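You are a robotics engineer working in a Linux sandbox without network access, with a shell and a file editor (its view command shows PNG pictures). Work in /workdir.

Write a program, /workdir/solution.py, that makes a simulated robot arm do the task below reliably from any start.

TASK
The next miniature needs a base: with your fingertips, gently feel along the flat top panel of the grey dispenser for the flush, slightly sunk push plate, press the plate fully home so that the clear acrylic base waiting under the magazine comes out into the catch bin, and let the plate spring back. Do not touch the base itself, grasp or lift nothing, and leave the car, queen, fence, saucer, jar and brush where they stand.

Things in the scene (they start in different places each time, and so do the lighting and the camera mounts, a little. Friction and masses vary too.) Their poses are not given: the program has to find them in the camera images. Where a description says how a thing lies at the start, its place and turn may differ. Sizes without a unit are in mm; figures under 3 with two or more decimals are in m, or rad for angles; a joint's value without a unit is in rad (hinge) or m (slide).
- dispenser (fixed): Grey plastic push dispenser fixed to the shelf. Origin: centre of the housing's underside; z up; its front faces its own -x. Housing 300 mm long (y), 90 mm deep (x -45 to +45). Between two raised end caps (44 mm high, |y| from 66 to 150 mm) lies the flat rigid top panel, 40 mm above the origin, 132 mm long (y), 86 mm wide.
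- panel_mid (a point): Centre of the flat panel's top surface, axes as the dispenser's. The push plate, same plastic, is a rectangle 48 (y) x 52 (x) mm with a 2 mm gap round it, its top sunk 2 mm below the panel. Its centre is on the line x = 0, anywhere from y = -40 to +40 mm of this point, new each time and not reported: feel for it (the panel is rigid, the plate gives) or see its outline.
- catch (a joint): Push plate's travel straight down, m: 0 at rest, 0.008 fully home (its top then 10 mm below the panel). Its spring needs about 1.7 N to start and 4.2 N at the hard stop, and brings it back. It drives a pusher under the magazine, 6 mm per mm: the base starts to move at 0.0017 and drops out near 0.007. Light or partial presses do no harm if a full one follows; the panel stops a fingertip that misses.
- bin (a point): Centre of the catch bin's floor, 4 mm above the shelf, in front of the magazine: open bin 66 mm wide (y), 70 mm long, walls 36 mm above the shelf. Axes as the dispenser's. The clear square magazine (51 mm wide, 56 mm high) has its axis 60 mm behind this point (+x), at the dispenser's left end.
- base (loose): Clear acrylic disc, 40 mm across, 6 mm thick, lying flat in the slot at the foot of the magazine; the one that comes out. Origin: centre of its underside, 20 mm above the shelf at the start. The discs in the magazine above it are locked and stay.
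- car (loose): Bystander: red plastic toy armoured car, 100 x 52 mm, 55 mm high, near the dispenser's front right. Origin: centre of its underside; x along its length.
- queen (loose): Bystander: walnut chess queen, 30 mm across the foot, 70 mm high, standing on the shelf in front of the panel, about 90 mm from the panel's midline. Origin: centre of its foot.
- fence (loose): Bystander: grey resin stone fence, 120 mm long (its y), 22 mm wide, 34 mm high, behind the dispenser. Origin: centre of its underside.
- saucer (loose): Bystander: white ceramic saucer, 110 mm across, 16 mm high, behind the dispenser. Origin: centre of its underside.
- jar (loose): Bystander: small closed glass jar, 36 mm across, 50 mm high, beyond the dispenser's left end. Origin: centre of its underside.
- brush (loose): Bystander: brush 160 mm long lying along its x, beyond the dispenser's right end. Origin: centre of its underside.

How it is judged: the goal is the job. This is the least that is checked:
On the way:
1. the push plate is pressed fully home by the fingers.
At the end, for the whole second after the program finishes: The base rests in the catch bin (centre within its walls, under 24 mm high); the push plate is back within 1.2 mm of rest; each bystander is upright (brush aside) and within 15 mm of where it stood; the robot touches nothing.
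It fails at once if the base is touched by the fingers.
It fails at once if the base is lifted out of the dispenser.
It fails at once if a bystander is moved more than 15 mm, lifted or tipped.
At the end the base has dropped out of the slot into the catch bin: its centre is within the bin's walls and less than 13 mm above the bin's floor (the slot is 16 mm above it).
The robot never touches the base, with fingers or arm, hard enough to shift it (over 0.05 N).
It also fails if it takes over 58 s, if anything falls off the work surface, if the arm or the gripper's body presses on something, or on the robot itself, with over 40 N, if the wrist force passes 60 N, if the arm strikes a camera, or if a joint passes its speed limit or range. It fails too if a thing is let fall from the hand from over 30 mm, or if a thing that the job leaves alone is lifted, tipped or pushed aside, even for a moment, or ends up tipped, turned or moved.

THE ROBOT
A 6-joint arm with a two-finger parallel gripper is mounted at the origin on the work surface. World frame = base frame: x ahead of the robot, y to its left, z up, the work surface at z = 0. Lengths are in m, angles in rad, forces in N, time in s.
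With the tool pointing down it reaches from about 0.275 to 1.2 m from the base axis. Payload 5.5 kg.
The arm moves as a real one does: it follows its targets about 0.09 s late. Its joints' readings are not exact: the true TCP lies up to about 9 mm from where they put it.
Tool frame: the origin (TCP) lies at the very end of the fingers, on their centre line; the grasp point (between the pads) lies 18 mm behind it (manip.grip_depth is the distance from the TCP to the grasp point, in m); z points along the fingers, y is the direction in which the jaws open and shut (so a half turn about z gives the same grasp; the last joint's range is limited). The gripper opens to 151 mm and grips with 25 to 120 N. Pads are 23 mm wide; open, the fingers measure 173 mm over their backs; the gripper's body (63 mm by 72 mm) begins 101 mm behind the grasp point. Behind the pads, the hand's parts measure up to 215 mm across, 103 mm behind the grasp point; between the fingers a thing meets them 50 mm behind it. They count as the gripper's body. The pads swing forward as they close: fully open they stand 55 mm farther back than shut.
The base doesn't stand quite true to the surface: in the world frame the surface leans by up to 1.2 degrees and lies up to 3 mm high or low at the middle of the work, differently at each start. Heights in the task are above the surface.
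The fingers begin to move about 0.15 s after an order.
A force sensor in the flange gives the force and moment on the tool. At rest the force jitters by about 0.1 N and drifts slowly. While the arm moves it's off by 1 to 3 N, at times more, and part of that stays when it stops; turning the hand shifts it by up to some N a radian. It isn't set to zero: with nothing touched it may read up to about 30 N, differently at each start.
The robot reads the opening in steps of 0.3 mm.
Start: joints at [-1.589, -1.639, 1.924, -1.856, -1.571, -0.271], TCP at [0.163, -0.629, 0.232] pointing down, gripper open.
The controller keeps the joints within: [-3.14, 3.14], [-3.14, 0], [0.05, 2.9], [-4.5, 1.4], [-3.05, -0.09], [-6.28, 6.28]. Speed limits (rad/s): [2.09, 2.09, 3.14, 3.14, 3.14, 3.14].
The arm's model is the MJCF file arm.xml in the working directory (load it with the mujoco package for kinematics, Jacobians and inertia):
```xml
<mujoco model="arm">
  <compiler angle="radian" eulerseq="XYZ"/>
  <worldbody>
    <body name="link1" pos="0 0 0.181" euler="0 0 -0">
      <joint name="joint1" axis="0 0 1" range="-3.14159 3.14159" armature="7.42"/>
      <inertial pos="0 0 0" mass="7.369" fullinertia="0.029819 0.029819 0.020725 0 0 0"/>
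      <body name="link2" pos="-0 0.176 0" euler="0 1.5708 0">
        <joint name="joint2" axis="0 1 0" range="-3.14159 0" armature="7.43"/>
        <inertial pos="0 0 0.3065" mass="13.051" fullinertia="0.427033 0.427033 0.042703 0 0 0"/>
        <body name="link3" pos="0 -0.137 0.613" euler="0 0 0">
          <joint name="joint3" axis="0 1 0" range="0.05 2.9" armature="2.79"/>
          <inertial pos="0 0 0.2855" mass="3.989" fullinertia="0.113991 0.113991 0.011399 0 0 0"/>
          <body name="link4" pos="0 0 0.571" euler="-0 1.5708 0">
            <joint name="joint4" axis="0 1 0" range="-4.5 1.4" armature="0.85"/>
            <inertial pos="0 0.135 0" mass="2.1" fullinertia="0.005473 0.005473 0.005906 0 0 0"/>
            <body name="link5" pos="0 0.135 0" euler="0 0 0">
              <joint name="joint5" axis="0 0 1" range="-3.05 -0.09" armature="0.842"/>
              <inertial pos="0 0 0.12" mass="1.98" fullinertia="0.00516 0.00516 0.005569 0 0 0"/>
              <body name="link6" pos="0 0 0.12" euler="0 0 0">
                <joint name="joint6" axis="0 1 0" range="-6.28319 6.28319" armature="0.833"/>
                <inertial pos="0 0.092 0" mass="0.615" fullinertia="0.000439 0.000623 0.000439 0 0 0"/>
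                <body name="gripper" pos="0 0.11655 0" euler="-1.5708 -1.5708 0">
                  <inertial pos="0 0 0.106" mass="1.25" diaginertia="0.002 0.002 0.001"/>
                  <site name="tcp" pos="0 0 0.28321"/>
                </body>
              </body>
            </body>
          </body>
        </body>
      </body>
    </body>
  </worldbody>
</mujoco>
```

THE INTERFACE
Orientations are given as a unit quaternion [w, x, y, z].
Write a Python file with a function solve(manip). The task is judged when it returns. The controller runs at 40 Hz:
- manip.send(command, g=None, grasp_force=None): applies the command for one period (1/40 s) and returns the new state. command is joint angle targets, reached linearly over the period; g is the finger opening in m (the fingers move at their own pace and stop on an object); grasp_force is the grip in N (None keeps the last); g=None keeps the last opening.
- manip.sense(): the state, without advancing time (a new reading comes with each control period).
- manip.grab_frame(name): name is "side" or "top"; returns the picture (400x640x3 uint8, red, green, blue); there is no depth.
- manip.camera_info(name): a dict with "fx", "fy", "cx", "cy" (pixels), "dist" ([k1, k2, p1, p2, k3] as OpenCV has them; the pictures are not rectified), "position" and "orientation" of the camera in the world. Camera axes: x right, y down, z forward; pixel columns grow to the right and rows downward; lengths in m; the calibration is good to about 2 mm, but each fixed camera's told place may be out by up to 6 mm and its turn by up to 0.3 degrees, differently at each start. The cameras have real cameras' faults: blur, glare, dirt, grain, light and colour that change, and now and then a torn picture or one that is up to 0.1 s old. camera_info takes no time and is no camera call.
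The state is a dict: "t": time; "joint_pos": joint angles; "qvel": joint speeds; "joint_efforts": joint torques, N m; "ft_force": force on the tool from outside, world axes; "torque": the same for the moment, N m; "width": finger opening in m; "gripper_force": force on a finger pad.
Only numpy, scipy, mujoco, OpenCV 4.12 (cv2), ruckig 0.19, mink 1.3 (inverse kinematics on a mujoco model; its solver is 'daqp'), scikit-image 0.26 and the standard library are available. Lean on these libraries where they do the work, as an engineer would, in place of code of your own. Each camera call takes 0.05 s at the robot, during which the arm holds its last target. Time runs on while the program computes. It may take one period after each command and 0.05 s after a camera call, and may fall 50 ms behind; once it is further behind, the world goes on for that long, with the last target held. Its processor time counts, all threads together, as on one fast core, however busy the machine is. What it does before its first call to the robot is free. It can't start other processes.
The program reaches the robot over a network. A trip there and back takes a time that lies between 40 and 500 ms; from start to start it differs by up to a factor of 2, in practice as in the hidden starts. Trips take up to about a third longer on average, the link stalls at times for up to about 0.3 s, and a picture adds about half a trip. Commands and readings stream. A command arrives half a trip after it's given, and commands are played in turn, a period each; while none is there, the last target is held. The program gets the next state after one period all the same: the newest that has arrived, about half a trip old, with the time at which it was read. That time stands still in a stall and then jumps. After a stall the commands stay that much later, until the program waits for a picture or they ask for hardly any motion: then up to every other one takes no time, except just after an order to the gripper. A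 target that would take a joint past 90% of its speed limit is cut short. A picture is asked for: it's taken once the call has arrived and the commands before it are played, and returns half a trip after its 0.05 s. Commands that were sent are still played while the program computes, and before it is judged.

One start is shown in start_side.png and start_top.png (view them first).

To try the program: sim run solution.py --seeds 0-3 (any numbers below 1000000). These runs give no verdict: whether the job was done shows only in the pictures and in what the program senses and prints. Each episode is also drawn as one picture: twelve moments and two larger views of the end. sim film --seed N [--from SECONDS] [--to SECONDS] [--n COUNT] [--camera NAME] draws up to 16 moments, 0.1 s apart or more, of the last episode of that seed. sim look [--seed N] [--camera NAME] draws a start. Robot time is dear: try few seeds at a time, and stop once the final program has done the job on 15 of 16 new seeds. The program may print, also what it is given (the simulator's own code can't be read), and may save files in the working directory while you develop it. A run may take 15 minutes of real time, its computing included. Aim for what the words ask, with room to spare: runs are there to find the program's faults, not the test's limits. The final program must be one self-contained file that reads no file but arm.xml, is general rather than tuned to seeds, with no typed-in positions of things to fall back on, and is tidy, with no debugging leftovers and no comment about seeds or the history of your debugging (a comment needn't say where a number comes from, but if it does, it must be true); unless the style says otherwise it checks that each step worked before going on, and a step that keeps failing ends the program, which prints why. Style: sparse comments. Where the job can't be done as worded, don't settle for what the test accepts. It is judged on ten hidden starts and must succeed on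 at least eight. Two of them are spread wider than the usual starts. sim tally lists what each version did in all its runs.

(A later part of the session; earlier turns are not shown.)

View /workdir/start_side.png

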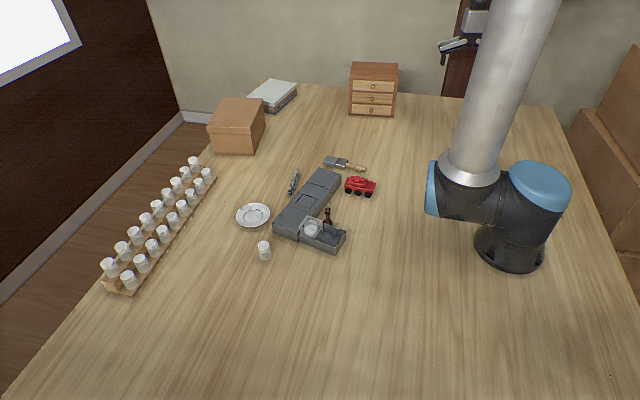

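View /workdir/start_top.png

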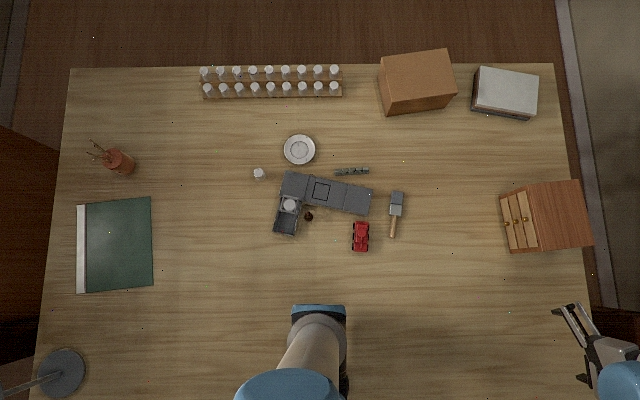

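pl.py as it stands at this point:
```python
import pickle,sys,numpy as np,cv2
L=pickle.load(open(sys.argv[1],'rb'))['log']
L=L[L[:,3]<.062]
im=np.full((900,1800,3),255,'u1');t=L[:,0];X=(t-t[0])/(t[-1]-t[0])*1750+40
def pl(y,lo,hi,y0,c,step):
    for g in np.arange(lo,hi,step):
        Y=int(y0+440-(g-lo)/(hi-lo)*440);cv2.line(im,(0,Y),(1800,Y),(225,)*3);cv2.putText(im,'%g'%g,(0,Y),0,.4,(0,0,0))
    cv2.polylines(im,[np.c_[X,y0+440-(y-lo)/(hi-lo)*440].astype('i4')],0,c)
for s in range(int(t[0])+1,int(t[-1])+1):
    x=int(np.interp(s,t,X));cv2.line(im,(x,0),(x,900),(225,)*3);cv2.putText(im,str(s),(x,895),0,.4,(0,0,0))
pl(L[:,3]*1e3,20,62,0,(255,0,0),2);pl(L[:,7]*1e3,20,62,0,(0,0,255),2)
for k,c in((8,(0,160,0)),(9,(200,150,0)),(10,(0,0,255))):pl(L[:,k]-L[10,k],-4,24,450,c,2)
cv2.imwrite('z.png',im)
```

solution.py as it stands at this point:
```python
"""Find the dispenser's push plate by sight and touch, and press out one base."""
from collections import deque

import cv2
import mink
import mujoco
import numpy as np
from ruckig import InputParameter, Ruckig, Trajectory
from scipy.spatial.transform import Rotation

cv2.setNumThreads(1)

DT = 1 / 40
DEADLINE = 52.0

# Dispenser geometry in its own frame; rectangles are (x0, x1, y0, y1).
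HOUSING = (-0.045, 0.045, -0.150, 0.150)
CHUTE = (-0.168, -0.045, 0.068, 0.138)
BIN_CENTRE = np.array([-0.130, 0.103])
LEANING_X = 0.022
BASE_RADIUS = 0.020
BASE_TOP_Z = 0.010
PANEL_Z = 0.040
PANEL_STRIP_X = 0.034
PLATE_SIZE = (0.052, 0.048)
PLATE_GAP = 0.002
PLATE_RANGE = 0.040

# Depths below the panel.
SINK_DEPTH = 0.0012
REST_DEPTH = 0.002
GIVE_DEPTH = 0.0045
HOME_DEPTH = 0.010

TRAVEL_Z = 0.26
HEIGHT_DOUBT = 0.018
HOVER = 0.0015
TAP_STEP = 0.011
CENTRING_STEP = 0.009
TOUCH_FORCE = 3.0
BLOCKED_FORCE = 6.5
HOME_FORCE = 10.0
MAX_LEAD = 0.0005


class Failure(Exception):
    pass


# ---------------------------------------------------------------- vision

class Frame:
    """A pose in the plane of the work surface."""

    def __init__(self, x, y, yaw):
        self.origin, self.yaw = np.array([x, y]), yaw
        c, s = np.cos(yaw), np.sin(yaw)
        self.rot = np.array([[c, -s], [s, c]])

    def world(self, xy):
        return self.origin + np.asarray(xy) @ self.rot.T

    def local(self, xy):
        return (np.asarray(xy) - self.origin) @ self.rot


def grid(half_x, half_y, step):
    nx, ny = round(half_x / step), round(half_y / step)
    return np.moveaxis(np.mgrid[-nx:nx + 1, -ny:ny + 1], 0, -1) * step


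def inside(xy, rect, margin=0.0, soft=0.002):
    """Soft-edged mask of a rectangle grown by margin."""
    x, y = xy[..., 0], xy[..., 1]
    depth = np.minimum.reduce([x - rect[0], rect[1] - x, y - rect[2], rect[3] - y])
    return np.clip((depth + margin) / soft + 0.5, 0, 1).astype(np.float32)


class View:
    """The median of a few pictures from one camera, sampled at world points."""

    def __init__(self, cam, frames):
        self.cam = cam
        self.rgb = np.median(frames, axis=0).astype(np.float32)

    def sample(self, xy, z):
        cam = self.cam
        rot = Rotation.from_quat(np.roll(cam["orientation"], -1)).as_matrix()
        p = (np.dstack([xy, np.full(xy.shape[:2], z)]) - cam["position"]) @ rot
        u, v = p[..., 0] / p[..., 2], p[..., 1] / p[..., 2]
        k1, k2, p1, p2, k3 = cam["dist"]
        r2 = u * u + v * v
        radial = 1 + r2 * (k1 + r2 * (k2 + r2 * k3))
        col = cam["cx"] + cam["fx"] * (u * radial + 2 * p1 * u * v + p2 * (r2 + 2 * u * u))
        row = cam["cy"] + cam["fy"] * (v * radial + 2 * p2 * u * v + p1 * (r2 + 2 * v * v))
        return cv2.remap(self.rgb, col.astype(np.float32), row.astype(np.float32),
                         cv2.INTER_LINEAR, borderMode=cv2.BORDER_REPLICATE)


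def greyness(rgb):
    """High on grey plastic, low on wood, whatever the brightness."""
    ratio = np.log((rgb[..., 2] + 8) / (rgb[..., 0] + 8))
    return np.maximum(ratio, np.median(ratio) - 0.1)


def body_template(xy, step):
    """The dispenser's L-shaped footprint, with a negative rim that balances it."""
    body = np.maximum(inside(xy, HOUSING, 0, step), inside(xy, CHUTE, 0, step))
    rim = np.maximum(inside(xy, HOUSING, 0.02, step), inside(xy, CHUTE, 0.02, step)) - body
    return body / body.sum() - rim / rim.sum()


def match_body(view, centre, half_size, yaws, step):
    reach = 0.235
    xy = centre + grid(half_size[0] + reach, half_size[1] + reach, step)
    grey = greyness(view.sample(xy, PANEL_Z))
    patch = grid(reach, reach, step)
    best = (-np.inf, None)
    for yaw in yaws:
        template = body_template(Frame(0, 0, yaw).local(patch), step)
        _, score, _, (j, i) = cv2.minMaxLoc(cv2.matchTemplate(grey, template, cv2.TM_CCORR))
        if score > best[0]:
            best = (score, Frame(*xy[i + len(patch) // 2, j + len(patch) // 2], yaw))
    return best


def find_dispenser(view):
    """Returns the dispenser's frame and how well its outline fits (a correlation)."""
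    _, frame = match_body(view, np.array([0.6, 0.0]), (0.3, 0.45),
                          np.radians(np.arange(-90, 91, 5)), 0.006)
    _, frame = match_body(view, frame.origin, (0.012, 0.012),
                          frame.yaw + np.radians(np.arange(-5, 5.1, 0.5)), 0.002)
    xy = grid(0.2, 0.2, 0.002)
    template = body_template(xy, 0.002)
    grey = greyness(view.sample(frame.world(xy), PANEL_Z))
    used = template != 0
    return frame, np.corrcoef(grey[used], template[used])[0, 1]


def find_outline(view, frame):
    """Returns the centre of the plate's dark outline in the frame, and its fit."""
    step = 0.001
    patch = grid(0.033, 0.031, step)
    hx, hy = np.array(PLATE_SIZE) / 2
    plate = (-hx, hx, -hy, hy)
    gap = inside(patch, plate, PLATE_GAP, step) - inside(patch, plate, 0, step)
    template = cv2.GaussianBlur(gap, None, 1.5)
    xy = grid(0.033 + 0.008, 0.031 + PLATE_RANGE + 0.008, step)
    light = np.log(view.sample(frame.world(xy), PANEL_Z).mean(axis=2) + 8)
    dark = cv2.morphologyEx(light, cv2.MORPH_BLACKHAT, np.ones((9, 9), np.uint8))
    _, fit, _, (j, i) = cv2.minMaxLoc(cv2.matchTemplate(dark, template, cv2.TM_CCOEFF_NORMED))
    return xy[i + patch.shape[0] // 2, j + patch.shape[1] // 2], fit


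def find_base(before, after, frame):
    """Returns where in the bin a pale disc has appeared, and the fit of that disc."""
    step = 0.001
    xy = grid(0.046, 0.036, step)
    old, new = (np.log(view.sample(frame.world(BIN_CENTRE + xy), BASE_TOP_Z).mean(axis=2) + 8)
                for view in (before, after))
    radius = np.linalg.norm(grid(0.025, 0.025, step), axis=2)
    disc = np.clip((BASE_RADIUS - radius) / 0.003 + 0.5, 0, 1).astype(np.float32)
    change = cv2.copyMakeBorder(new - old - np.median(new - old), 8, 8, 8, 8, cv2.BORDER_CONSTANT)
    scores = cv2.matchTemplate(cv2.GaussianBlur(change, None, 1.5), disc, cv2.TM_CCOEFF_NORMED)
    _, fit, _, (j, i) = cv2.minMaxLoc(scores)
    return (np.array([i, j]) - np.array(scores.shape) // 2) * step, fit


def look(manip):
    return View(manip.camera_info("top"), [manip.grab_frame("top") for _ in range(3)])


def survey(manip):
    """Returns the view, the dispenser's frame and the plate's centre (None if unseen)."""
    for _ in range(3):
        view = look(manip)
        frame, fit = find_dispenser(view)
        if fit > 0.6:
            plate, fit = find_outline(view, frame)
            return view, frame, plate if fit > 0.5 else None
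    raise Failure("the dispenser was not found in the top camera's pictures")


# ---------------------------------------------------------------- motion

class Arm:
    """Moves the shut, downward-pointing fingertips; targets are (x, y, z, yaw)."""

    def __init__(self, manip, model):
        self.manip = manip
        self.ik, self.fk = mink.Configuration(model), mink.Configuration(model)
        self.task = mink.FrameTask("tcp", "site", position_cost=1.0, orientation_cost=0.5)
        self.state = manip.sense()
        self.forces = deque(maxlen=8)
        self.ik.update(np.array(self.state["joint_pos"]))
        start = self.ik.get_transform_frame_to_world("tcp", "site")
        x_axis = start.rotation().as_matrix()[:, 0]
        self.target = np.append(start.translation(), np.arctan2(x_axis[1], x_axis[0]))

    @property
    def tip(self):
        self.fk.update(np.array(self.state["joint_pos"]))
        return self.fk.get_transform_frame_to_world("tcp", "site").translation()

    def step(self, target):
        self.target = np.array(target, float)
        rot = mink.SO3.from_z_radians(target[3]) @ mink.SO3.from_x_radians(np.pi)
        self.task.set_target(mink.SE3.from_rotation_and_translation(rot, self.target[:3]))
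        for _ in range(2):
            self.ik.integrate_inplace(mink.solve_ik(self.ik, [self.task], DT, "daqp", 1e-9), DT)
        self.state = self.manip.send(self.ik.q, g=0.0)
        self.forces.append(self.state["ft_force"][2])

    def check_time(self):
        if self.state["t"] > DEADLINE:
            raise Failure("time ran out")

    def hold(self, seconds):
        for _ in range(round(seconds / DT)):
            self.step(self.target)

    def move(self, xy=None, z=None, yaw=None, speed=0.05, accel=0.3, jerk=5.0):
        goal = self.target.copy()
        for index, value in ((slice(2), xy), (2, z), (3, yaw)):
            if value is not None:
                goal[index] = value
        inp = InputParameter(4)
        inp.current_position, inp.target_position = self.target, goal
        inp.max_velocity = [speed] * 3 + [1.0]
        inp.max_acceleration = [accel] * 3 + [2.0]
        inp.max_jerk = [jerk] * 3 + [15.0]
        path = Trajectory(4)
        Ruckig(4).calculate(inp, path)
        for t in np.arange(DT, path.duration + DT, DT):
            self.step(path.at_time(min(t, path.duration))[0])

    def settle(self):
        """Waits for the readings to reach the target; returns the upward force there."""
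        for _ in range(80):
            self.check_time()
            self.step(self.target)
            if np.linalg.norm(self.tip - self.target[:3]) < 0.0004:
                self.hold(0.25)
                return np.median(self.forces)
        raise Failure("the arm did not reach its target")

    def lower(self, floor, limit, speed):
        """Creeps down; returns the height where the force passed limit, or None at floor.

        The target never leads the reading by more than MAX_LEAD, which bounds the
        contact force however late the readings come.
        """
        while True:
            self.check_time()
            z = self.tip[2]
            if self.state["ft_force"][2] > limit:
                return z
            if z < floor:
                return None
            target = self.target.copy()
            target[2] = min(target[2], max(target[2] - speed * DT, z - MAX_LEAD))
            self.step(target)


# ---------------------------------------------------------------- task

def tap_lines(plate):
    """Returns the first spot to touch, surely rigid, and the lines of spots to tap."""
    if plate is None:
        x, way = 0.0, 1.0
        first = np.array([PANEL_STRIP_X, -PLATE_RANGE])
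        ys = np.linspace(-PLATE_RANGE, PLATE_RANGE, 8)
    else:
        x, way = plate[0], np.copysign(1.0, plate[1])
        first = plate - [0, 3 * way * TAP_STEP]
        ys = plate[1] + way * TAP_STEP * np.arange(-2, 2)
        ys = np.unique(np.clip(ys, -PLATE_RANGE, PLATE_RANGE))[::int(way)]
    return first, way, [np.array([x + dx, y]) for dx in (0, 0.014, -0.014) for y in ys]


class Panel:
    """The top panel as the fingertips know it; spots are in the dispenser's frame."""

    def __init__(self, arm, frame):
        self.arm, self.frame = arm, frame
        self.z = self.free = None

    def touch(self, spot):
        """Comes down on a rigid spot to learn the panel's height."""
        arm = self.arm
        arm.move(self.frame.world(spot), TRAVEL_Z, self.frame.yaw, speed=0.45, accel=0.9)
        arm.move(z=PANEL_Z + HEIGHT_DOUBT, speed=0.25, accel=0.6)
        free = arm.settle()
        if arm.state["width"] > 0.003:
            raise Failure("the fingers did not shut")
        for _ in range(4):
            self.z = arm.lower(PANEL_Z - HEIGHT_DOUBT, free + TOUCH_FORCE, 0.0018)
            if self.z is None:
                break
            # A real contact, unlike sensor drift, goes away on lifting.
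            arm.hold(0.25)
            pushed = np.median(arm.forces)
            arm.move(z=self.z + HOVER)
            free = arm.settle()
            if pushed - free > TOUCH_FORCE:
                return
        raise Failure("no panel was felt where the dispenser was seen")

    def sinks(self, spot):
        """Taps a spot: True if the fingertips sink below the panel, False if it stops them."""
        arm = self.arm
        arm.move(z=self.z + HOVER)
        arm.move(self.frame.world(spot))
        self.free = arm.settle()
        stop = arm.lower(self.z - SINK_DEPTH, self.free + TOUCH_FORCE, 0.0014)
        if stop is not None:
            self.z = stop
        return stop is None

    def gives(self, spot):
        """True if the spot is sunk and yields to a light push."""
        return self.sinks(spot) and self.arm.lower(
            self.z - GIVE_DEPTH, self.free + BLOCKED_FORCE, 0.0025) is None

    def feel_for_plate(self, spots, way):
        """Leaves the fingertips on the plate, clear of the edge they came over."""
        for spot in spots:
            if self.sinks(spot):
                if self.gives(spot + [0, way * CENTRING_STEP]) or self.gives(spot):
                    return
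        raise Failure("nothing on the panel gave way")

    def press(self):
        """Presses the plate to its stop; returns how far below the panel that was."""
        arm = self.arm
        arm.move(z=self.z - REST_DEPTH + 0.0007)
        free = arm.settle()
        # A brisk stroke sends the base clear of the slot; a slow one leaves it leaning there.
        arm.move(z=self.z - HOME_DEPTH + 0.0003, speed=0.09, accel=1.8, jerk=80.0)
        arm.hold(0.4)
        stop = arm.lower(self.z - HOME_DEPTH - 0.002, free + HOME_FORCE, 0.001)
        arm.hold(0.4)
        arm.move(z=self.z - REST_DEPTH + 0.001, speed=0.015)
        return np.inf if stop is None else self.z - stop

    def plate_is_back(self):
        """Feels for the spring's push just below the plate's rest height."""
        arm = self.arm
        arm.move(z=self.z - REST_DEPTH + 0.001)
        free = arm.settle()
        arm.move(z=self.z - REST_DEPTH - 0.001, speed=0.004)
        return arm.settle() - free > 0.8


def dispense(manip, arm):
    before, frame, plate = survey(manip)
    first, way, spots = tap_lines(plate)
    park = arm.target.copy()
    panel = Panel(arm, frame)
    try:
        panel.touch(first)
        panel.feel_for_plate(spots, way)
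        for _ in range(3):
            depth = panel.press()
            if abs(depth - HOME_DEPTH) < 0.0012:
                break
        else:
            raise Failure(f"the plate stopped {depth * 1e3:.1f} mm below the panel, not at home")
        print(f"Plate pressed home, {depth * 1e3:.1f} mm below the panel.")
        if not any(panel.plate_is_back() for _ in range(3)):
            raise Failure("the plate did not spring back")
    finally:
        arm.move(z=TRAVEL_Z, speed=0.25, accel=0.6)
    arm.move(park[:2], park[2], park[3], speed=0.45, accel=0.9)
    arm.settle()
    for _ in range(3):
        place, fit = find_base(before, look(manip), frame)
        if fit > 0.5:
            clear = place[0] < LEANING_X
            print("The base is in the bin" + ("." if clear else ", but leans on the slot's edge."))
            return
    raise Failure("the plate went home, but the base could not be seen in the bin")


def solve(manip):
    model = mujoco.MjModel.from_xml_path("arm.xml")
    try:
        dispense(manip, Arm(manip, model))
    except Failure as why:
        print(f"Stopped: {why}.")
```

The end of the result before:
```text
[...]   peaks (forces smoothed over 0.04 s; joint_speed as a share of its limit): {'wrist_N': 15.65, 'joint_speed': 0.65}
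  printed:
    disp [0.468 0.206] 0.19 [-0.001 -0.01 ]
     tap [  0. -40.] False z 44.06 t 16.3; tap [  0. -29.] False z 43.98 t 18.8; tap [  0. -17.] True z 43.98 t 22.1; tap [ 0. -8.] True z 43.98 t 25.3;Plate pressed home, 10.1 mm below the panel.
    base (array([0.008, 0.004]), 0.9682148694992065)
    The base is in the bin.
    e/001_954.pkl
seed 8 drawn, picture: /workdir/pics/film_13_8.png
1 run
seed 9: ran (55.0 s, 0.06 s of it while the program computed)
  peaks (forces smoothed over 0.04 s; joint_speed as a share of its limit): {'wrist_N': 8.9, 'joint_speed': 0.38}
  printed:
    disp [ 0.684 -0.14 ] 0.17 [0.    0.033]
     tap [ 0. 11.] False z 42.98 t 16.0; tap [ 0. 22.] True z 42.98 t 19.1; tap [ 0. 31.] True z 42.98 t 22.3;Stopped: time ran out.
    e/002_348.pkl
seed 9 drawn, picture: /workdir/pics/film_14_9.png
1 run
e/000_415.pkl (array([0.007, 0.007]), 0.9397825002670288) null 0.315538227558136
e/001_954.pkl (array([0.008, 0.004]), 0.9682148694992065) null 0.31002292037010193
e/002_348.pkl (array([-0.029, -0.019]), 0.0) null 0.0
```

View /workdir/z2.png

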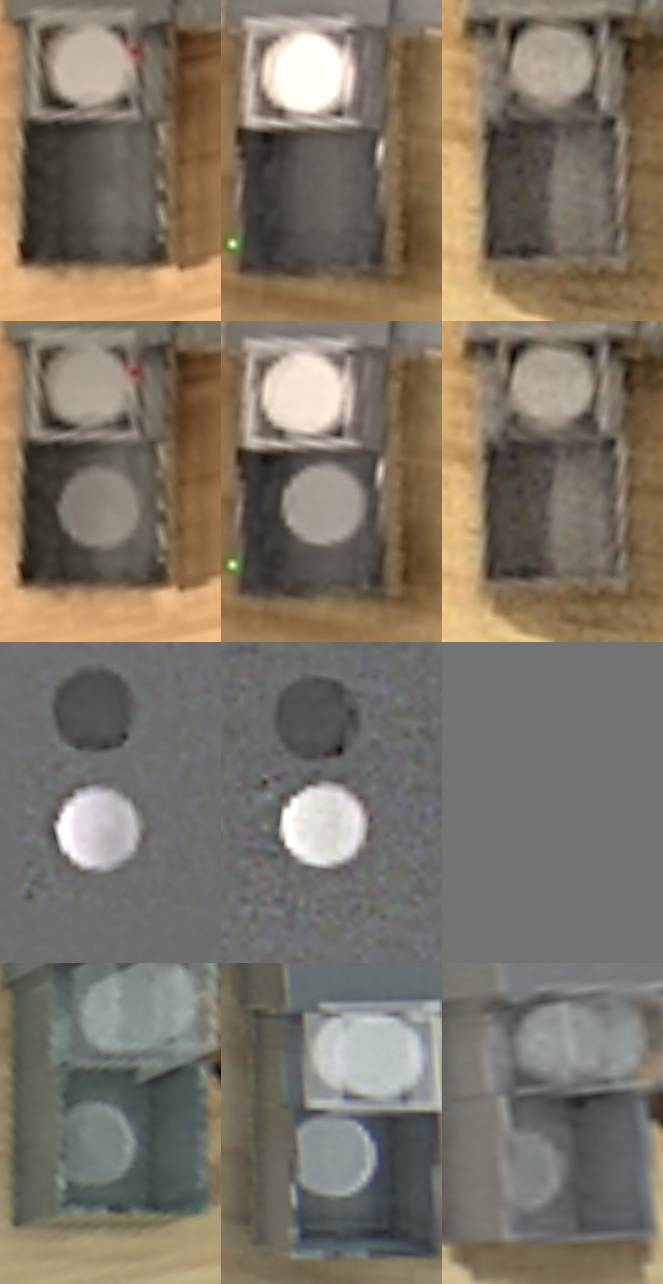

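```bash
cd /workdir; python pl.py e/002*
```

View /workdir/z.png

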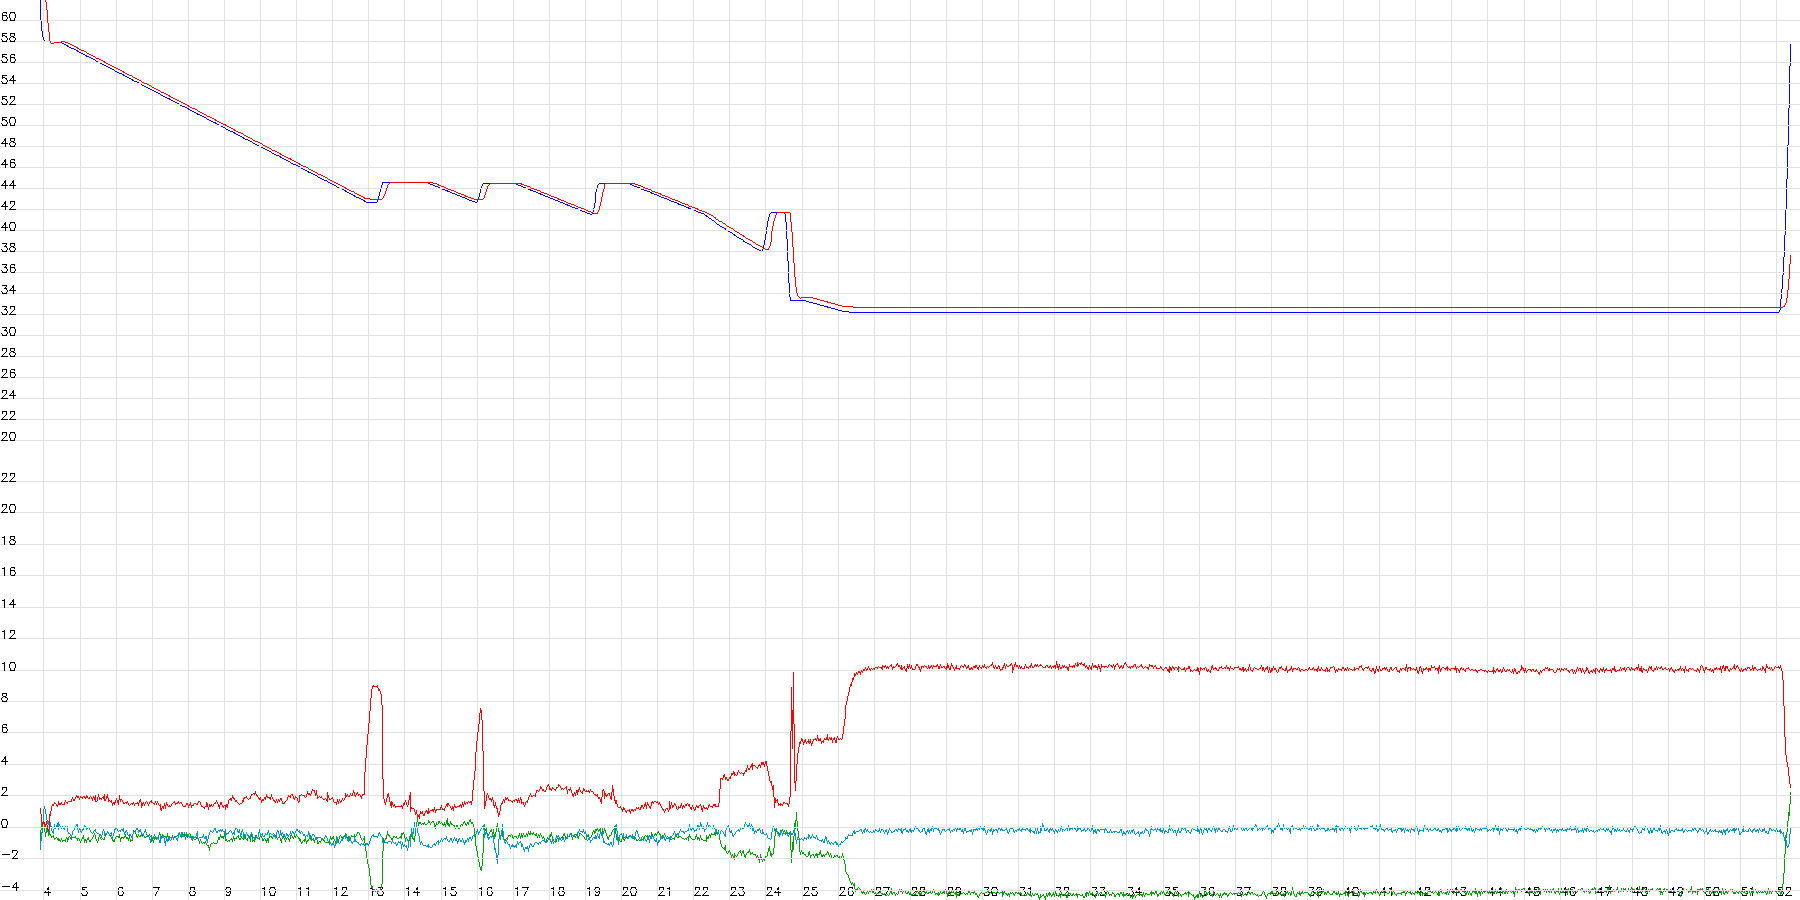

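```bash
cd /workdir; python - <<'E'
s=open('solution.py').read()
def rep(a,b):
    global s
    assert s.count(a)==1,a
    s=s.replace(a,b)
a=s.index("    def lower(");b=s.index("# ---------------------------------------------------------------- task")
s=s[:a]+'''    def lower(self, floor, free, push, speed):
        """Creeps down; returns the height at which it was stopped, or None at floor.

        The target leads the reading by little more than the push needs, which bounds
        the contact force however late the readings come.
        """
        lead = 0.0002 + push / MIN_STIFFNESS
        mark_z, mark_t = np.inf, self.state["t"]
        while True:
            self.check_time()
            z, t = self.tip[2], self.state["t"]
            if z < mark_z - 0.0001:
                mark_z, mark_t = z, t
            if self.state["ft_force"][2] - free > push or t - mark_t > 1.5:
                return z
            if z < floor:
                return None
            target = self.target.copy()
            target[2] = min(target[2], max(target[2] - speed * DT, z - lead))
            self.step(target)


'''+s[b:]
rep("MAX_LEAD = 0.0005","MIN_STIFFNESS = 10e3")
for k in("TOUCH","BLOCKED","HOME"): s=s.replace("free + %s_FORCE"%k,"free, %s_FORCE"%k)
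rep("< 0.0004:","< 0.0006:")
open('solution.py','w').write(s)
E
cat >> wrap.py <<'E'
_t=Panel.plate_is_back
def pib(p):
    r=_t(p);print('back',r,end=' ');m=p.arm.manip
    VIEWS.insert(1,(m.camera_info('side'),[m.grab_frame('side')]));return r
Panel.plate_is_back=pib
E
cat > c.py <<'E'
import pickle,sys,cv2,numpy as np
from solution import *
T=[]
for n in sys.argv[1:]:
    D=pickle.load(open(n,'rb'));f,_=find_dispenser(View(*D['views'][0]));p,_=find_outline(View(*D['views'][0]),f)
    xy=f.world(-grid(.06,.06,.0004)+p)
    I=[View(*v).sample(xy,.04) for v in (D['views'][1],D['side'])]
    T.append(np.vstack([np.clip(i*115/i.mean(),0,255).astype('u1')[...,::-1] for i in I]))
cv2.imwrite('z.png',np.hstack(T))
E
mv e/* old/; cat solution.py wrap.py > dev.py;  sim run dev.py --seeds 9-12; python c.py e/*
```

View /workdir/z.png

```text
seed 9: ran (32.38 s, 0.06 s of it while the program computed)
  peaks (forces smoothed over 0.04 s; joint_speed as a share of its limit): {'wrist_N': 13.48, 'joint_speed': 0.4}
  printed:
    disp [ 0.684 -0.14 ] 0.17 [0.    0.033]
     tap [ 0. 11.] True z 42.98 t 16.7; tap [ 0. 20.] True z 42.98 t 19.8;Plate pressed home, 10.3 mm below the panel.
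    back True base (array([-0.001,  0.002]), 0.83521568775177)
    The base is in the bin.
    e/000_348.pkl
seed 10: ran (35.12 s, 0.06 s of it while the program computed)
  peaks (forces smoothed over 0.04 s; joint_speed as a share of its limit): {'wrist_N': 14.74, 'joint_speed': 0.53}
  printed:
    disp [0.652 0.022] -0.26 [ 0.001 -0.029]
     tap [ 1. -7.] False z 45.05 t 15.3; tap [  1. -18.] True z 45.05 t 18.6; tap [  1. -27.] True z 45.05 t 21.9;Plate pressed home, 10.3 mm below the panel.
    back True base (array([0.005, 0.006]), 0.9334895014762878)
    The base is in the bin.
    e/002_467.pkl
seed 11: ran (37.02 s, 0.05 s of it while the program computed)
  peaks (forces smoothed over 0.04 s; joint_speed as a share of its limit): {'wrist_N': 15.88, 'joint_speed': 0.56}
  printed:
    disp [ 0.516 -0.006] -0.33 [-0.001  0.033]
     tap [-1. 11.] False z 40.64 t 17.6; tap [-1. 22.] True z 40.64 t 20.8; tap [-1. 31.] True z 40.64 t 24.1;Plate pressed home, 10.2 mm below the panel.
    back True base (array([-0.002,  0.003]), 0.9014272093772888)
    The base is in the bin.
    e/000_79.pkl
seed 12: ran (35.68 s, 0.05 s of it while the program computed)
  peaks (forces smoothed over 0.04 s; joint_speed as a share of its limit): {'wrist_N': 19.09, 'joint_speed': 0.54}
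  printed:
    disp [0.592 0.074] -0.23 [ 0.    -0.022]
     tap [0. 0.] False z 44.87 t 14.9; tap [  0. -11.] False z 43.76 t 18.1; tap [  0. -22.] True z 43.76 t 21.3; tap [  0. -31.] True z 43.76 t 24.5;Plate pressed home, 9.1 mm below the panel.
    back True base (array([-0.011,  0.006]), 0.8762363195419312)
    The base is in the bin.
    e/002_256.pkl
seed 9 drawn, picture: /workdir/pics/film_18_9.png
seed 10 drawn, picture: /workdir/pics/film_18_10.png
seed 11 drawn, picture: /workdir/pics/film_18_11.png
seed 12 drawn, picture: /workdir/pics/film_18_12.png
4 run
```

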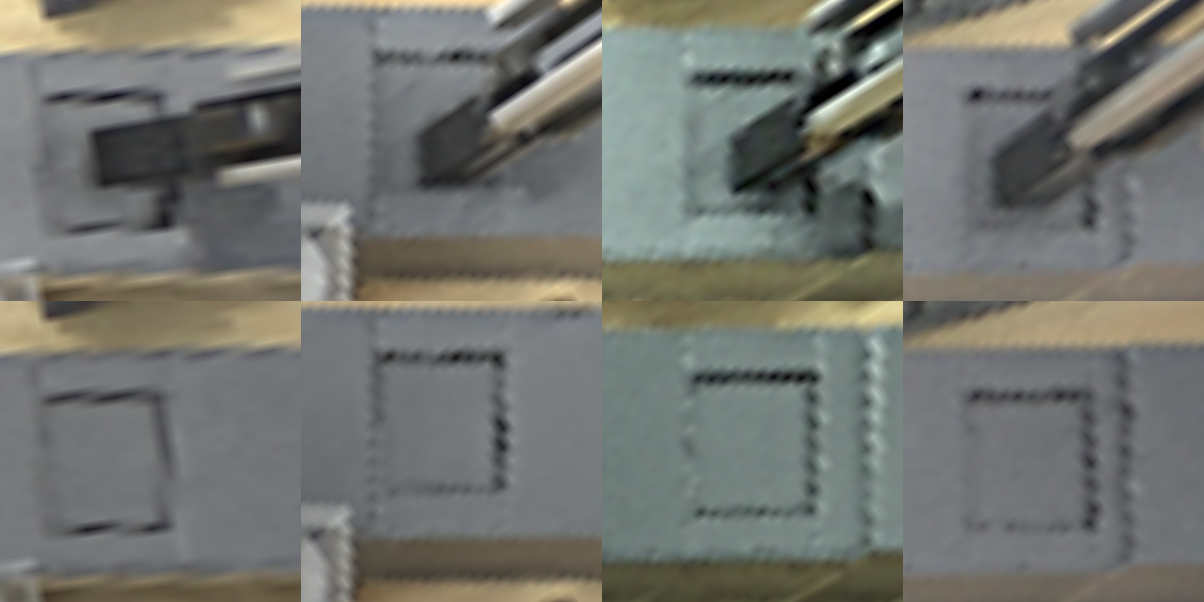

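```bash
cd /workdir; python - <<'E'
s=open('solution.py').read()
def rep(a,b):
    global s
    assert s.count(a)==1,a
    s=s.replace(a,b)
rep("            self.z = stop\n","""            # Follow the panel's lean, but not a fingertip half over the plate's rim.
            self.z += np.clip(stop - self.z, -MAX_TAP_RISE, MAX_TAP_RISE)
""")
rep("CENTRING_STEP = 0.009\n","LINE_STEP = 0.014\nCENTRING_STEP = 0.009\nMAX_TAP_RISE = 0.0003\n")
rep("first = plate - [0, 3 * way * TAP_STEP]","first = plate - [0, way * min(0.044, abs(plate[1]) + 0.036)]")
rep("    return first, way, [np.array([x + dx, y]) for dx in (0, 0.014, -0.014) for y in ys]",
"    return first, way, [[np.array([x + dx, y]) for y in ys] for dx in (0, LINE_STEP, -LINE_STEP)]")
rep('Returns the first spot to touch, surely rigid, and the lines of spots to tap.','Returns a rigid spot to touch first, the way to go along y, and lines of spots to tap.')
rep('''        for spot in spots:
            if self.sinks(spot):
                if self.gives(spot + [0, way * CENTRING_STEP]) or self.gives(spot):
                    return
''','''        for line in lines:
            spot = next(filter(self.sinks, line), None)
            if spot is None:
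                continue
            if self.gives(spot + [0, way * CENTRING_STEP]) or self.gives(spot):
                return
''')
s=s.replace("(self, spots, way)","(self, lines, way)").replace("way, spots =","way, lines =").replace("(spots, way)","(lines, way)")
open('solution.py','w').write(s)
E
mv e/* old/
t(){ cat solution.py wrap.py | sed "s/#INJECT/$1/" > inj.py; sim run inj.py --seeds $2; }
t "p=p+[-.0045,0]" 11; t "p=p+[-.018,0]" 10; python c.py e/*
```

```text
seed 11: ran (46.89 s, 0.05 s of it while the program computed)
  peaks (forces smoothed over 0.04 s; joint_speed as a share of its limit): {'wrist_N': 17.09, 'joint_speed': 0.55}
  printed:
    disp [ 0.516 -0.006] -0.33 [-0.001  0.033]
     tap [-6. 11.] False z 40.59 t 17.8; tap [-6. 22.] False z 40.29 t 20.5; tap [-6. 33.] False z 40.19 t 23.0; tap [-6. 40.] False z 40.14 t 25.4; tap [ 8. 11.] False z 40.44 t 27.8; tap [ 8. 22.] True z 40.44 t 31.1; tap [ 8. 31.] True z 40.44 t 34.3;Plate pressed home, 9.9 mm below the panel.
    back True base (array([-0.003,  0.003]), 0.9575719833374023)
    The base is in the bin.
    e/000_79.pkl
seed 11 drawn, picture: /workdir/pics/film_19_11.png
1 run
seed 10: ran (45.63 s, 0.06 s of it while the program computed)
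  peaks (forces smoothed over 0.04 s; joint_speed as a share of its limit): {'wrist_N': 14.42, 'joint_speed': 0.53}
  printed:
    disp [0.652 0.022] -0.26 [ 0.001 -0.029]
     tap [-17.  -7.] False z 45.28 t 15.4; tap [-17. -18.] False z 45.22 t 18.0; tap [-17. -29.] False z 45.17 t 20.5; tap [-17. -40.] False z 45.14 t 22.9; tap [-3. -7.] False z 45.10 t 25.8; tap [ -3. -18.] True z 45.10 t 29.1; tap [ -3. -27.] True z 45.10 t 32.4;Plate pressed home, 10.3 mm below the panel.
    back True base (array([0.005, 0.006]), 0.9365593791007996)
    The base is in the bin.
    e/001_467.pkl
seed 10 drawn, picture: /workdir/pics/film_20_10.png
1 run
```

```bash
cd /workdir; sed -n '1,48p;/^# -.* task/,$p' solution.py; sim run solution.py --seeds 1000-1007
```

```text
"""Find the dispenser's push plate by sight and touch, and press out one base."""
from collections import deque

import cv2
import mink
import mujoco
import numpy as np
from ruckig import InputParameter, Ruckig, Trajectory
from scipy.spatial.transform import Rotation

cv2.setNumThreads(1)

DT = 1 / 40
DEADLINE = 52.0

# Dispenser geometry in its own frame; rectangles are (x0, x1, y0, y1).
HOUSING = (-0.045, 0.045, -0.150, 0.150)
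CHUTE = (-0.168, -0.045, 0.068, 0.138)
BIN_CENTRE = np.array([-0.130, 0.103])
LEANING_X = 0.022
BASE_RADIUS = 0.020
BASE_TOP_Z = 0.010
PANEL_Z = 0.040
PANEL_STRIP_X = 0.034
PLATE_SIZE = (0.052, 0.048)
PLATE_GAP = 0.002
PLATE_RANGE = 0.040

# Depths below the panel.
SINK_DEPTH = 0.0012
REST_DEPTH = 0.002
GIVE_DEPTH = 0.0045
HOME_DEPTH = 0.010

TRAVEL_Z = 0.26
HEIGHT_DOUBT = 0.018
HOVER = 0.0015
TAP_STEP = 0.011
LINE_STEP = 0.014
CENTRING_STEP = 0.009
MAX_TAP_RISE = 0.0003
TOUCH_FORCE = 3.0
BLOCKED_FORCE = 6.5
HOME_FORCE = 10.0
MIN_STIFFNESS = 10e3


class Failure(Exception):
# ---------------------------------------------------------------- task

def tap_lines(plate):
    """Returns a rigid spot to touch first, the way to go along y, and lines of spots to tap."""
    if plate is None:
        x, way = 0.0, 1.0
        first = np.array([PANEL_STRIP_X, -PLATE_RANGE])
        ys = np.linspace(-PLATE_RANGE, PLATE_RANGE, 8)
    else:
        x, way = plate[0], np.copysign(1.0, plate[1])
        first = plate - [0, way * min(0.044, abs(plate[1]) + 0.036)]
        ys = plate[1] + way * TAP_STEP * np.arange(-2, 2)
        ys = np.unique(np.clip(ys, -PLATE_RANGE, PLATE_RANGE))[::int(way)]
    return first, way, [[np.array([x + dx, y]) for y in ys] for dx in (0, LINE_STEP, -LINE_STEP)]


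class Panel:
    """The top panel as the fingertips know it; spots are in the dispenser's frame."""

    def __init__(self, arm, frame):
        self.arm, self.frame = arm, frame
        self.z = self.free = None

    def touch(self, spot):
        """Comes down on a rigid spot to learn the panel's height."""
        arm = self.arm
        arm.move(self.frame.world(spot), TRAVEL_Z, self.frame.yaw, speed=0.45, accel=0.9)
        arm.move(z=PANEL_Z + HEIGHT_DOUBT, speed=0.25, accel=0.6)
        free = arm.settle()
        if arm.state["width"] > 0.003:
            raise Failure("the fingers did not shut")
        for _ in range(4):
            self.z = arm.lower(PANEL_Z - HEIGHT_DOUBT, free, TOUCH_FORCE, 0.0018)
            if self.z is None:
                break
            # A real contact, unlike sensor drift, goes away on lifting.
            arm.hold(0.25)
            pushed = np.median(arm.forces)
            arm.move(z=self.z + HOVER)
            free = arm.settle()
            if pushed - free > TOUCH_FORCE:
                return
        raise Failure("no panel was felt where the dispenser was seen")

    def sinks(self, spot):
        """Taps a spot: True if the fingertips sink below the panel, False if it stops them."""
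        arm = self.arm
        arm.move(z=self.z + HOVER)
        arm.move(self.frame.world(spot))
        self.free = arm.settle()
        stop = arm.lower(self.z - SINK_DEPTH, self.free, TOUCH_FORCE, 0.0014)
        if stop is not None:
            # Follow the panel's lean, but not a fingertip half over the plate's rim.
            self.z += np.clip(stop - self.z, -MAX_TAP_RISE, MAX_TAP_RISE)
        return stop is None

    def gives(self, spot):
        """True if the spot is sunk and yields to a light push."""
        return self.sinks(spot) and self.arm.lower(
            self.z - GIVE_DEPTH, self.free, BLOCKED_FORCE, 0.0025) is None

    def feel_for_plate(self, lines, way):
        """Leaves the fingertips on the plate, clear of the edge they came over."""
        for line in lines:
            spot = next(filter(self.sinks, line), None)
            if spot is None:
                continue
            if self.gives(spot + [0, way * CENTRING_STEP]) or self.gives(spot):
                return
        raise Failure("nothing on the panel gave way")

    def press(self):
        """Presses the plate to its stop; returns how far below the panel that was."""
        arm = self.arm
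        arm.move(z=self.z - REST_DEPTH + 0.0007)
        free = arm.settle()
        # A brisk stroke sends the base clear of the slot; a slow one leaves it leaning there.
        arm.move(z=self.z - HOME_DEPTH + 0.0003, speed=0.09, accel=1.8, jerk=80.0)
        arm.hold(0.4)
        stop = arm.lower(self.z - HOME_DEPTH - 0.002, free, HOME_FORCE, 0.001)
        arm.hold(0.4)
        arm.move(z=self.z - REST_DEPTH + 0.001, speed=0.015)
        return np.inf if stop is None else self.z - stop

    def plate_is_back(self):
        """Feels for the spring's push just below the plate's rest height."""
        arm = self.arm
        arm.move(z=self.z - REST_DEPTH + 0.001)
        free = arm.settle()
        arm.move(z=self.z - REST_DEPTH - 0.001, speed=0.004)
        return arm.settle() - free > 0.8


def dispense(manip, arm):
    before, frame, plate = survey(manip)
    first, way, lines = tap_lines(plate)
    park = arm.target.copy()
    panel = Panel(arm, frame)
    try:
        panel.touch(first)
        panel.feel_for_plate(lines, way)
        for _ in range(3):
            depth = panel.press()
            if abs(depth - HOME_DEPTH) < 0.0012:
                break
        else:
            raise Failure(f"the plate stopped {depth * 1e3:.1f} mm below the panel, not at home")
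        print(f"Plate pressed home, {depth * 1e3:.1f} mm below the panel.")
        if not any(panel.plate_is_back() for _ in range(3)):
            raise Failure("the plate did not spring back")
    finally:
        arm.move(z=TRAVEL_Z, speed=0.25, accel=0.6)
    arm.move(park[:2], park[2], park[3], speed=0.45, accel=0.9)
    arm.settle()
    for _ in range(3):
        place, fit = find_base(before, look(manip), frame)
        if fit > 0.5:
            clear = place[0] < LEANING_X
            print("The base is in the bin" + ("." if clear else ", but leans on the slot's edge."))
            return
    raise Failure("the plate went home, but the base could not be seen in the bin")


def solve(manip):
    model = mujoco.MjModel.from_xml_path("arm.xml")
    try:
        dispense(manip, Arm(manip, model))
    except Failure as why:
        print(f"Stopped: {why}.")
seed 1000: ran (37.69 s, 0.05 s of it while the program computed)
  peaks (forces smoothed over 0.04 s; joint_speed as a share of its limit): {'wrist_N': 16.1, 'joint_speed': 0.54}
  printed:
    Plate pressed home, 9.5 mm below the panel.
    The base is in the bin.
seed 1001: ran (36.75 s, 0.06 s of it while the program computed)
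  peaks (forces smoothed over 0.04 s; joint_speed as a share of its limit): {'wrist_N': 14.07, 'joint_speed': 0.35}
  printed:
    Plate pressed home, 10.4 mm below the panel.
    The base is in the bin.
seed 1002: ran (34.24 s, 0.06 s of it while the program computed)
  peaks (forces smoothed over 0.04 s; joint_speed as a share of its limit): {'wrist_N': 15.39, 'joint_speed': 0.54}
  printed:
    Plate pressed home, 10.4 mm below the panel.
    The base is in the bin.
seed 1003: ran (32.33 s, 0.06 s of it while the program computed)
  peaks (forces smoothed over 0.04 s; joint_speed as a share of its limit): {'wrist_N': 14.29, 'joint_speed': 0.44}
  printed:
    Plate pressed home, 9.9 mm below the panel.
    The base is in the bin.
seed 1004: ran (33.92 s, 0.05 s of it while the program computed)
  peaks (forces smoothed over 0.04 s; joint_speed as a share of its limit): {'wrist_N': 14.43, 'joint_speed': 0.53}
  printed:
    Plate pressed home, 9.9 mm below the panel.
    The base is in the bin.
seed 1005: ran (33.73 s, 0.06 s of it while the program computed)
  peaks (forces smoothed over 0.04 s; joint_speed as a share of its limit): {'wrist_N': 13.19, 'joint_speed': 0.53}
  printed:
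    Plate pressed home, 9.8 mm below the panel.
    The base is in the bin.
seed 1006: ran (32.92 s, 0.05 s of it while the program computed)
  peaks (forces smoothed over 0.04 s; joint_speed as a share of its limit): {'wrist_N': 12.09, 'joint_speed': 0.53}
  printed:
    Plate pressed home, 10.6 mm below the panel.
    The base is in the bin.
seed 1007: ran (35.01 s, 0.05 s of it while the program computed)
  peaks (forces smoothed over 0.04 s; joint_speed as a share of its limit): {'wrist_N': 13.81, 'joint_speed': 0.55}
  printed:
    Plate pressed home, 10.2 mm below the panel.
    The base is in the bin.
seed 1000 drawn, picture: /workdir/pics/film_28_1000.png
seed 1001 drawn, picture: /workdir/pics/film_28_1001.png
seed 1002 drawn, picture: /workdir/pics/film_28_1002.png
seed 1003 drawn, picture: /workdir/pics/film_28_1003.png
seed 1004 drawn, picture: /workdir/pics/film_28_1004.png
seed 1005 drawn, picture: /workdir/pics/film_28_1005.png
seed 1006 drawn, picture: /workdir/pics/film_28_1006.png
seed 1007 drawn, picture: /workdir/pics/film_28_1007.png
8 run
```

```bash
cd /workdir; sim run solution.py --seeds 1008-1015 | grep -v drawn; python - <<'E'
import cv2,glob,numpy as np
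T=[]
for s in range(1000,1016):
    a=cv2.imread(glob.glob('pics/film_*_%d.png'%s)[0])
    top=cv2.resize(a[675+80:675+330,150:450],(360,300),interpolation=cv2.INTER_CUBIC)
    s0=cv2.resize(a[75:175,85:205],(180,150),interpolation=cv2.INTER_CUBIC);s1=cv2.resize(a[525:625,985:1105],(180,150),interpolation=cv2.INTER_CUBIC)
    t=np.vstack([top,np.hstack([s0,s1])]);t=np.clip(t*(120/t.mean()),0,255).astype('u1');cv2.putText(t,str(s),(5,15),0,.5,(255,0,0));T.append(t)
cv2.imwrite('z.png',np.vstack([np.hstack(T[i:i+4]) for i in range(0,16,4)]))
E
sim tally
```

View /workdir/z.png

```text
seed 1008: ran (30.92 s, 0.07 s of it while the program computed)
  peaks (forces smoothed over 0.04 s; joint_speed as a share of its limit): {'wrist_N': 12.79, 'joint_speed': 0.53}
  printed:
    Plate pressed home, 9.9 mm below the panel.
    The base is in the bin.
seed 1009: ran (32.33 s, 0.06 s of it while the program computed)
  peaks (forces smoothed over 0.04 s; joint_speed as a share of its limit): {'wrist_N': 12.92, 'joint_speed': 0.53}
  printed:
    Plate pressed home, 9.6 mm below the panel.
    The base is in the bin.
seed 1010: ran (31.81 s, 0.05 s of it while the program computed)
  peaks (forces smoothed over 0.04 s; joint_speed as a share of its limit): {'wrist_N': 15.92, 'joint_speed': 0.41}
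  printed:
    Plate pressed home, 10.2 mm below the panel.
    The base is in the bin.
seed 1011: ran (34.37 s, 0.06 s of it while the program computed)
  peaks (forces smoothed over 0.04 s; joint_speed as a share of its limit): {'wrist_N': 14.94, 'joint_speed': 0.55}
  printed:
    Plate pressed home, 10.4 mm below the panel.
    The base is in the bin.
seed 1012: ran (33.14 s, 0.06 s of it while the program computed)
  peaks (forces smoothed over 0.04 s; joint_speed as a share of its limit): {'wrist_N': 12.56, 'joint_speed': 0.48}
  printed:
    Plate pressed home, 10.5 mm below the panel.
    The base is in the bin.
seed 1013: ran (37.95 s, 0.05 s of it while the program computed)
  peaks (forces smoothed over 0.04 s; joint_speed as a share of its limit): {'wrist_N': 13.21, 'joint_speed': 0.54}
  printed:
    Plate pressed home, 10.4 mm below the panel.
    The base is in the bin.
seed 1014: ran (37.49 s, 0.07 s of it while the program computed)
  peaks (forces smoothed over 0.04 s; joint_speed as a share of its limit): {'wrist_N': 14.61, 'joint_speed': 0.49}
  printed:
    Plate pressed home, 9.8 mm below the panel.
    The base is in the bin.
seed 1015: ran (34.87 s, 0.06 s of it while the program computed)
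  peaks (forces smoothed over 0.04 s; joint_speed as a share of its limit): {'wrist_N': 15.13, 'joint_speed': 0.62}
  printed:
    Plate pressed home, 10.5 mm below the panel.
    The base is in the bin.
8 run
version 1, cap.py: 4 runs, on seeds 0-3; peak wrist force 0 N, highest fall 0 mm, largest shift of a thing to be left alone 0 mm
version 2, exp.py: 1 runs, on seeds 1; peak wrist force 24 N, highest fall 1 mm, largest shift of a thing to be left alone 0 mm
version 3, dev.py: 2 runs, on seeds 1-2; peak wrist force 15 N, highest fall 3 mm, largest shift of a thing to be left alone 0 mm
version 4, dev.py: 4 runs, on seeds 3-6; peak wrist force 17 N, highest fall 5 mm, largest shift of a thing to be left alone 0 mm
version 5, inj.py: 1 runs, on seeds 7; peak wrist force 14 N, highest fall 4 mm, largest shift of a thing to be left alone 0 mm
version 6, inj.py: 1 runs, on seeds 8; peak wrist force 16 N, highest fall 4 mm, largest shift of a thing to be left alone 0 mm
version 7, inj.py: 1 runs, on seeds 9; peak wrist force 9 N, highest fall 5 mm, largest shift of a thing to be left alone 0 mm
version 8, dev.py: 4 runs, on seeds 9-12; peak wrist force 19 N, highest fall 5 mm, largest shift of a thing to be left alone 0 mm
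version 9, inj.py: 1 runs, on seeds 11; peak wrist force 17 N, highest fall 4 mm, largest shift of a thing to be left alone 0 mm
version 10, inj.py: 1 runs, on seeds 10; peak wrist force 14 N, highest fall 4 mm, largest shift of a thing to be left alone 0 mm
version 11, solution.py as it stands: 16 runs, on seeds 1000-1015; peak wrist force 16 N, highest fall 5 mm, largest shift of a thing to be left alone 0 mm
```

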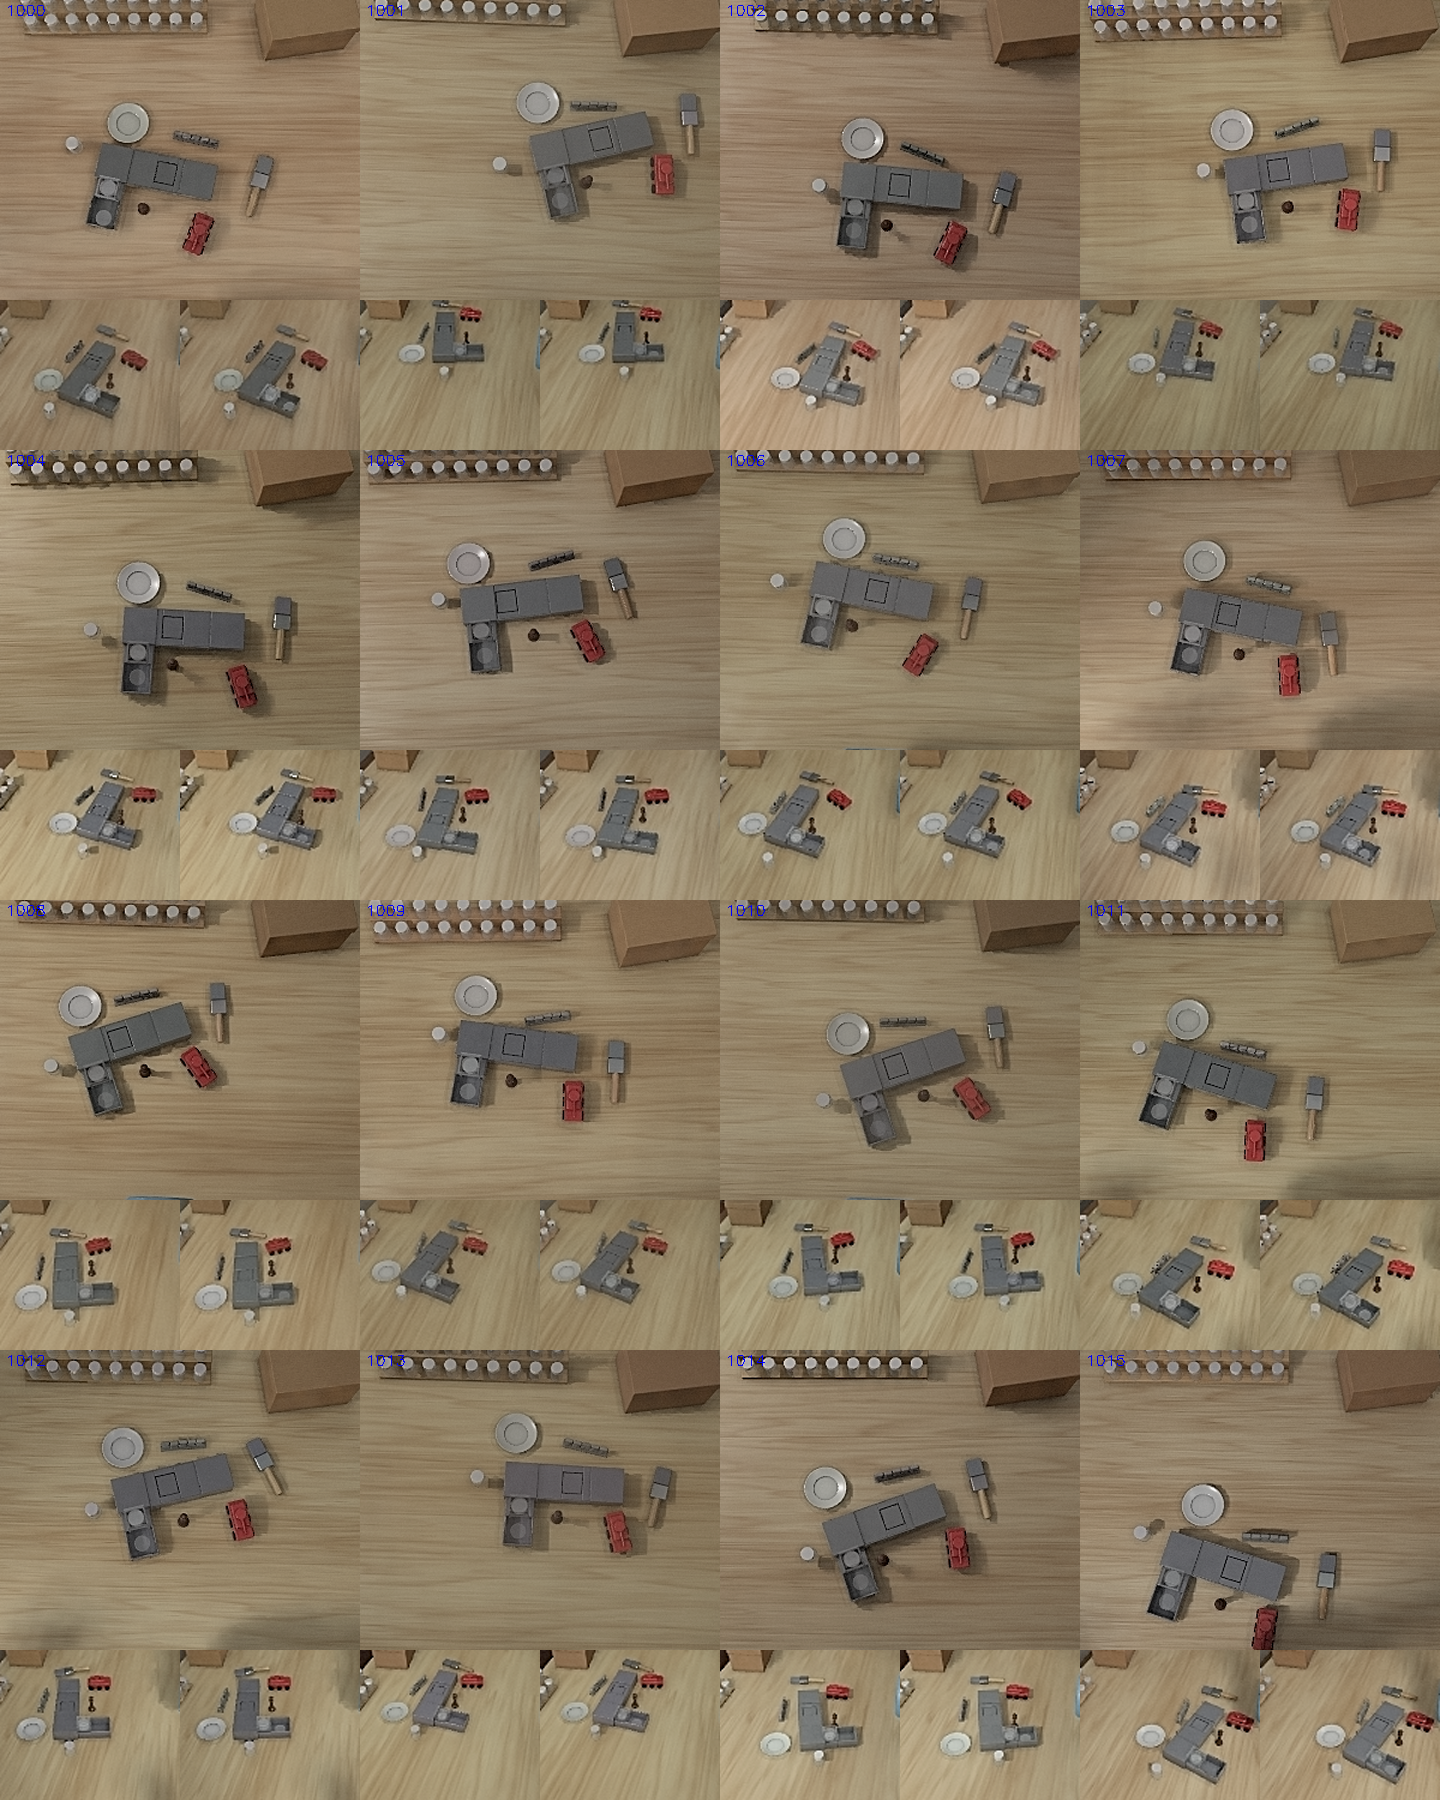

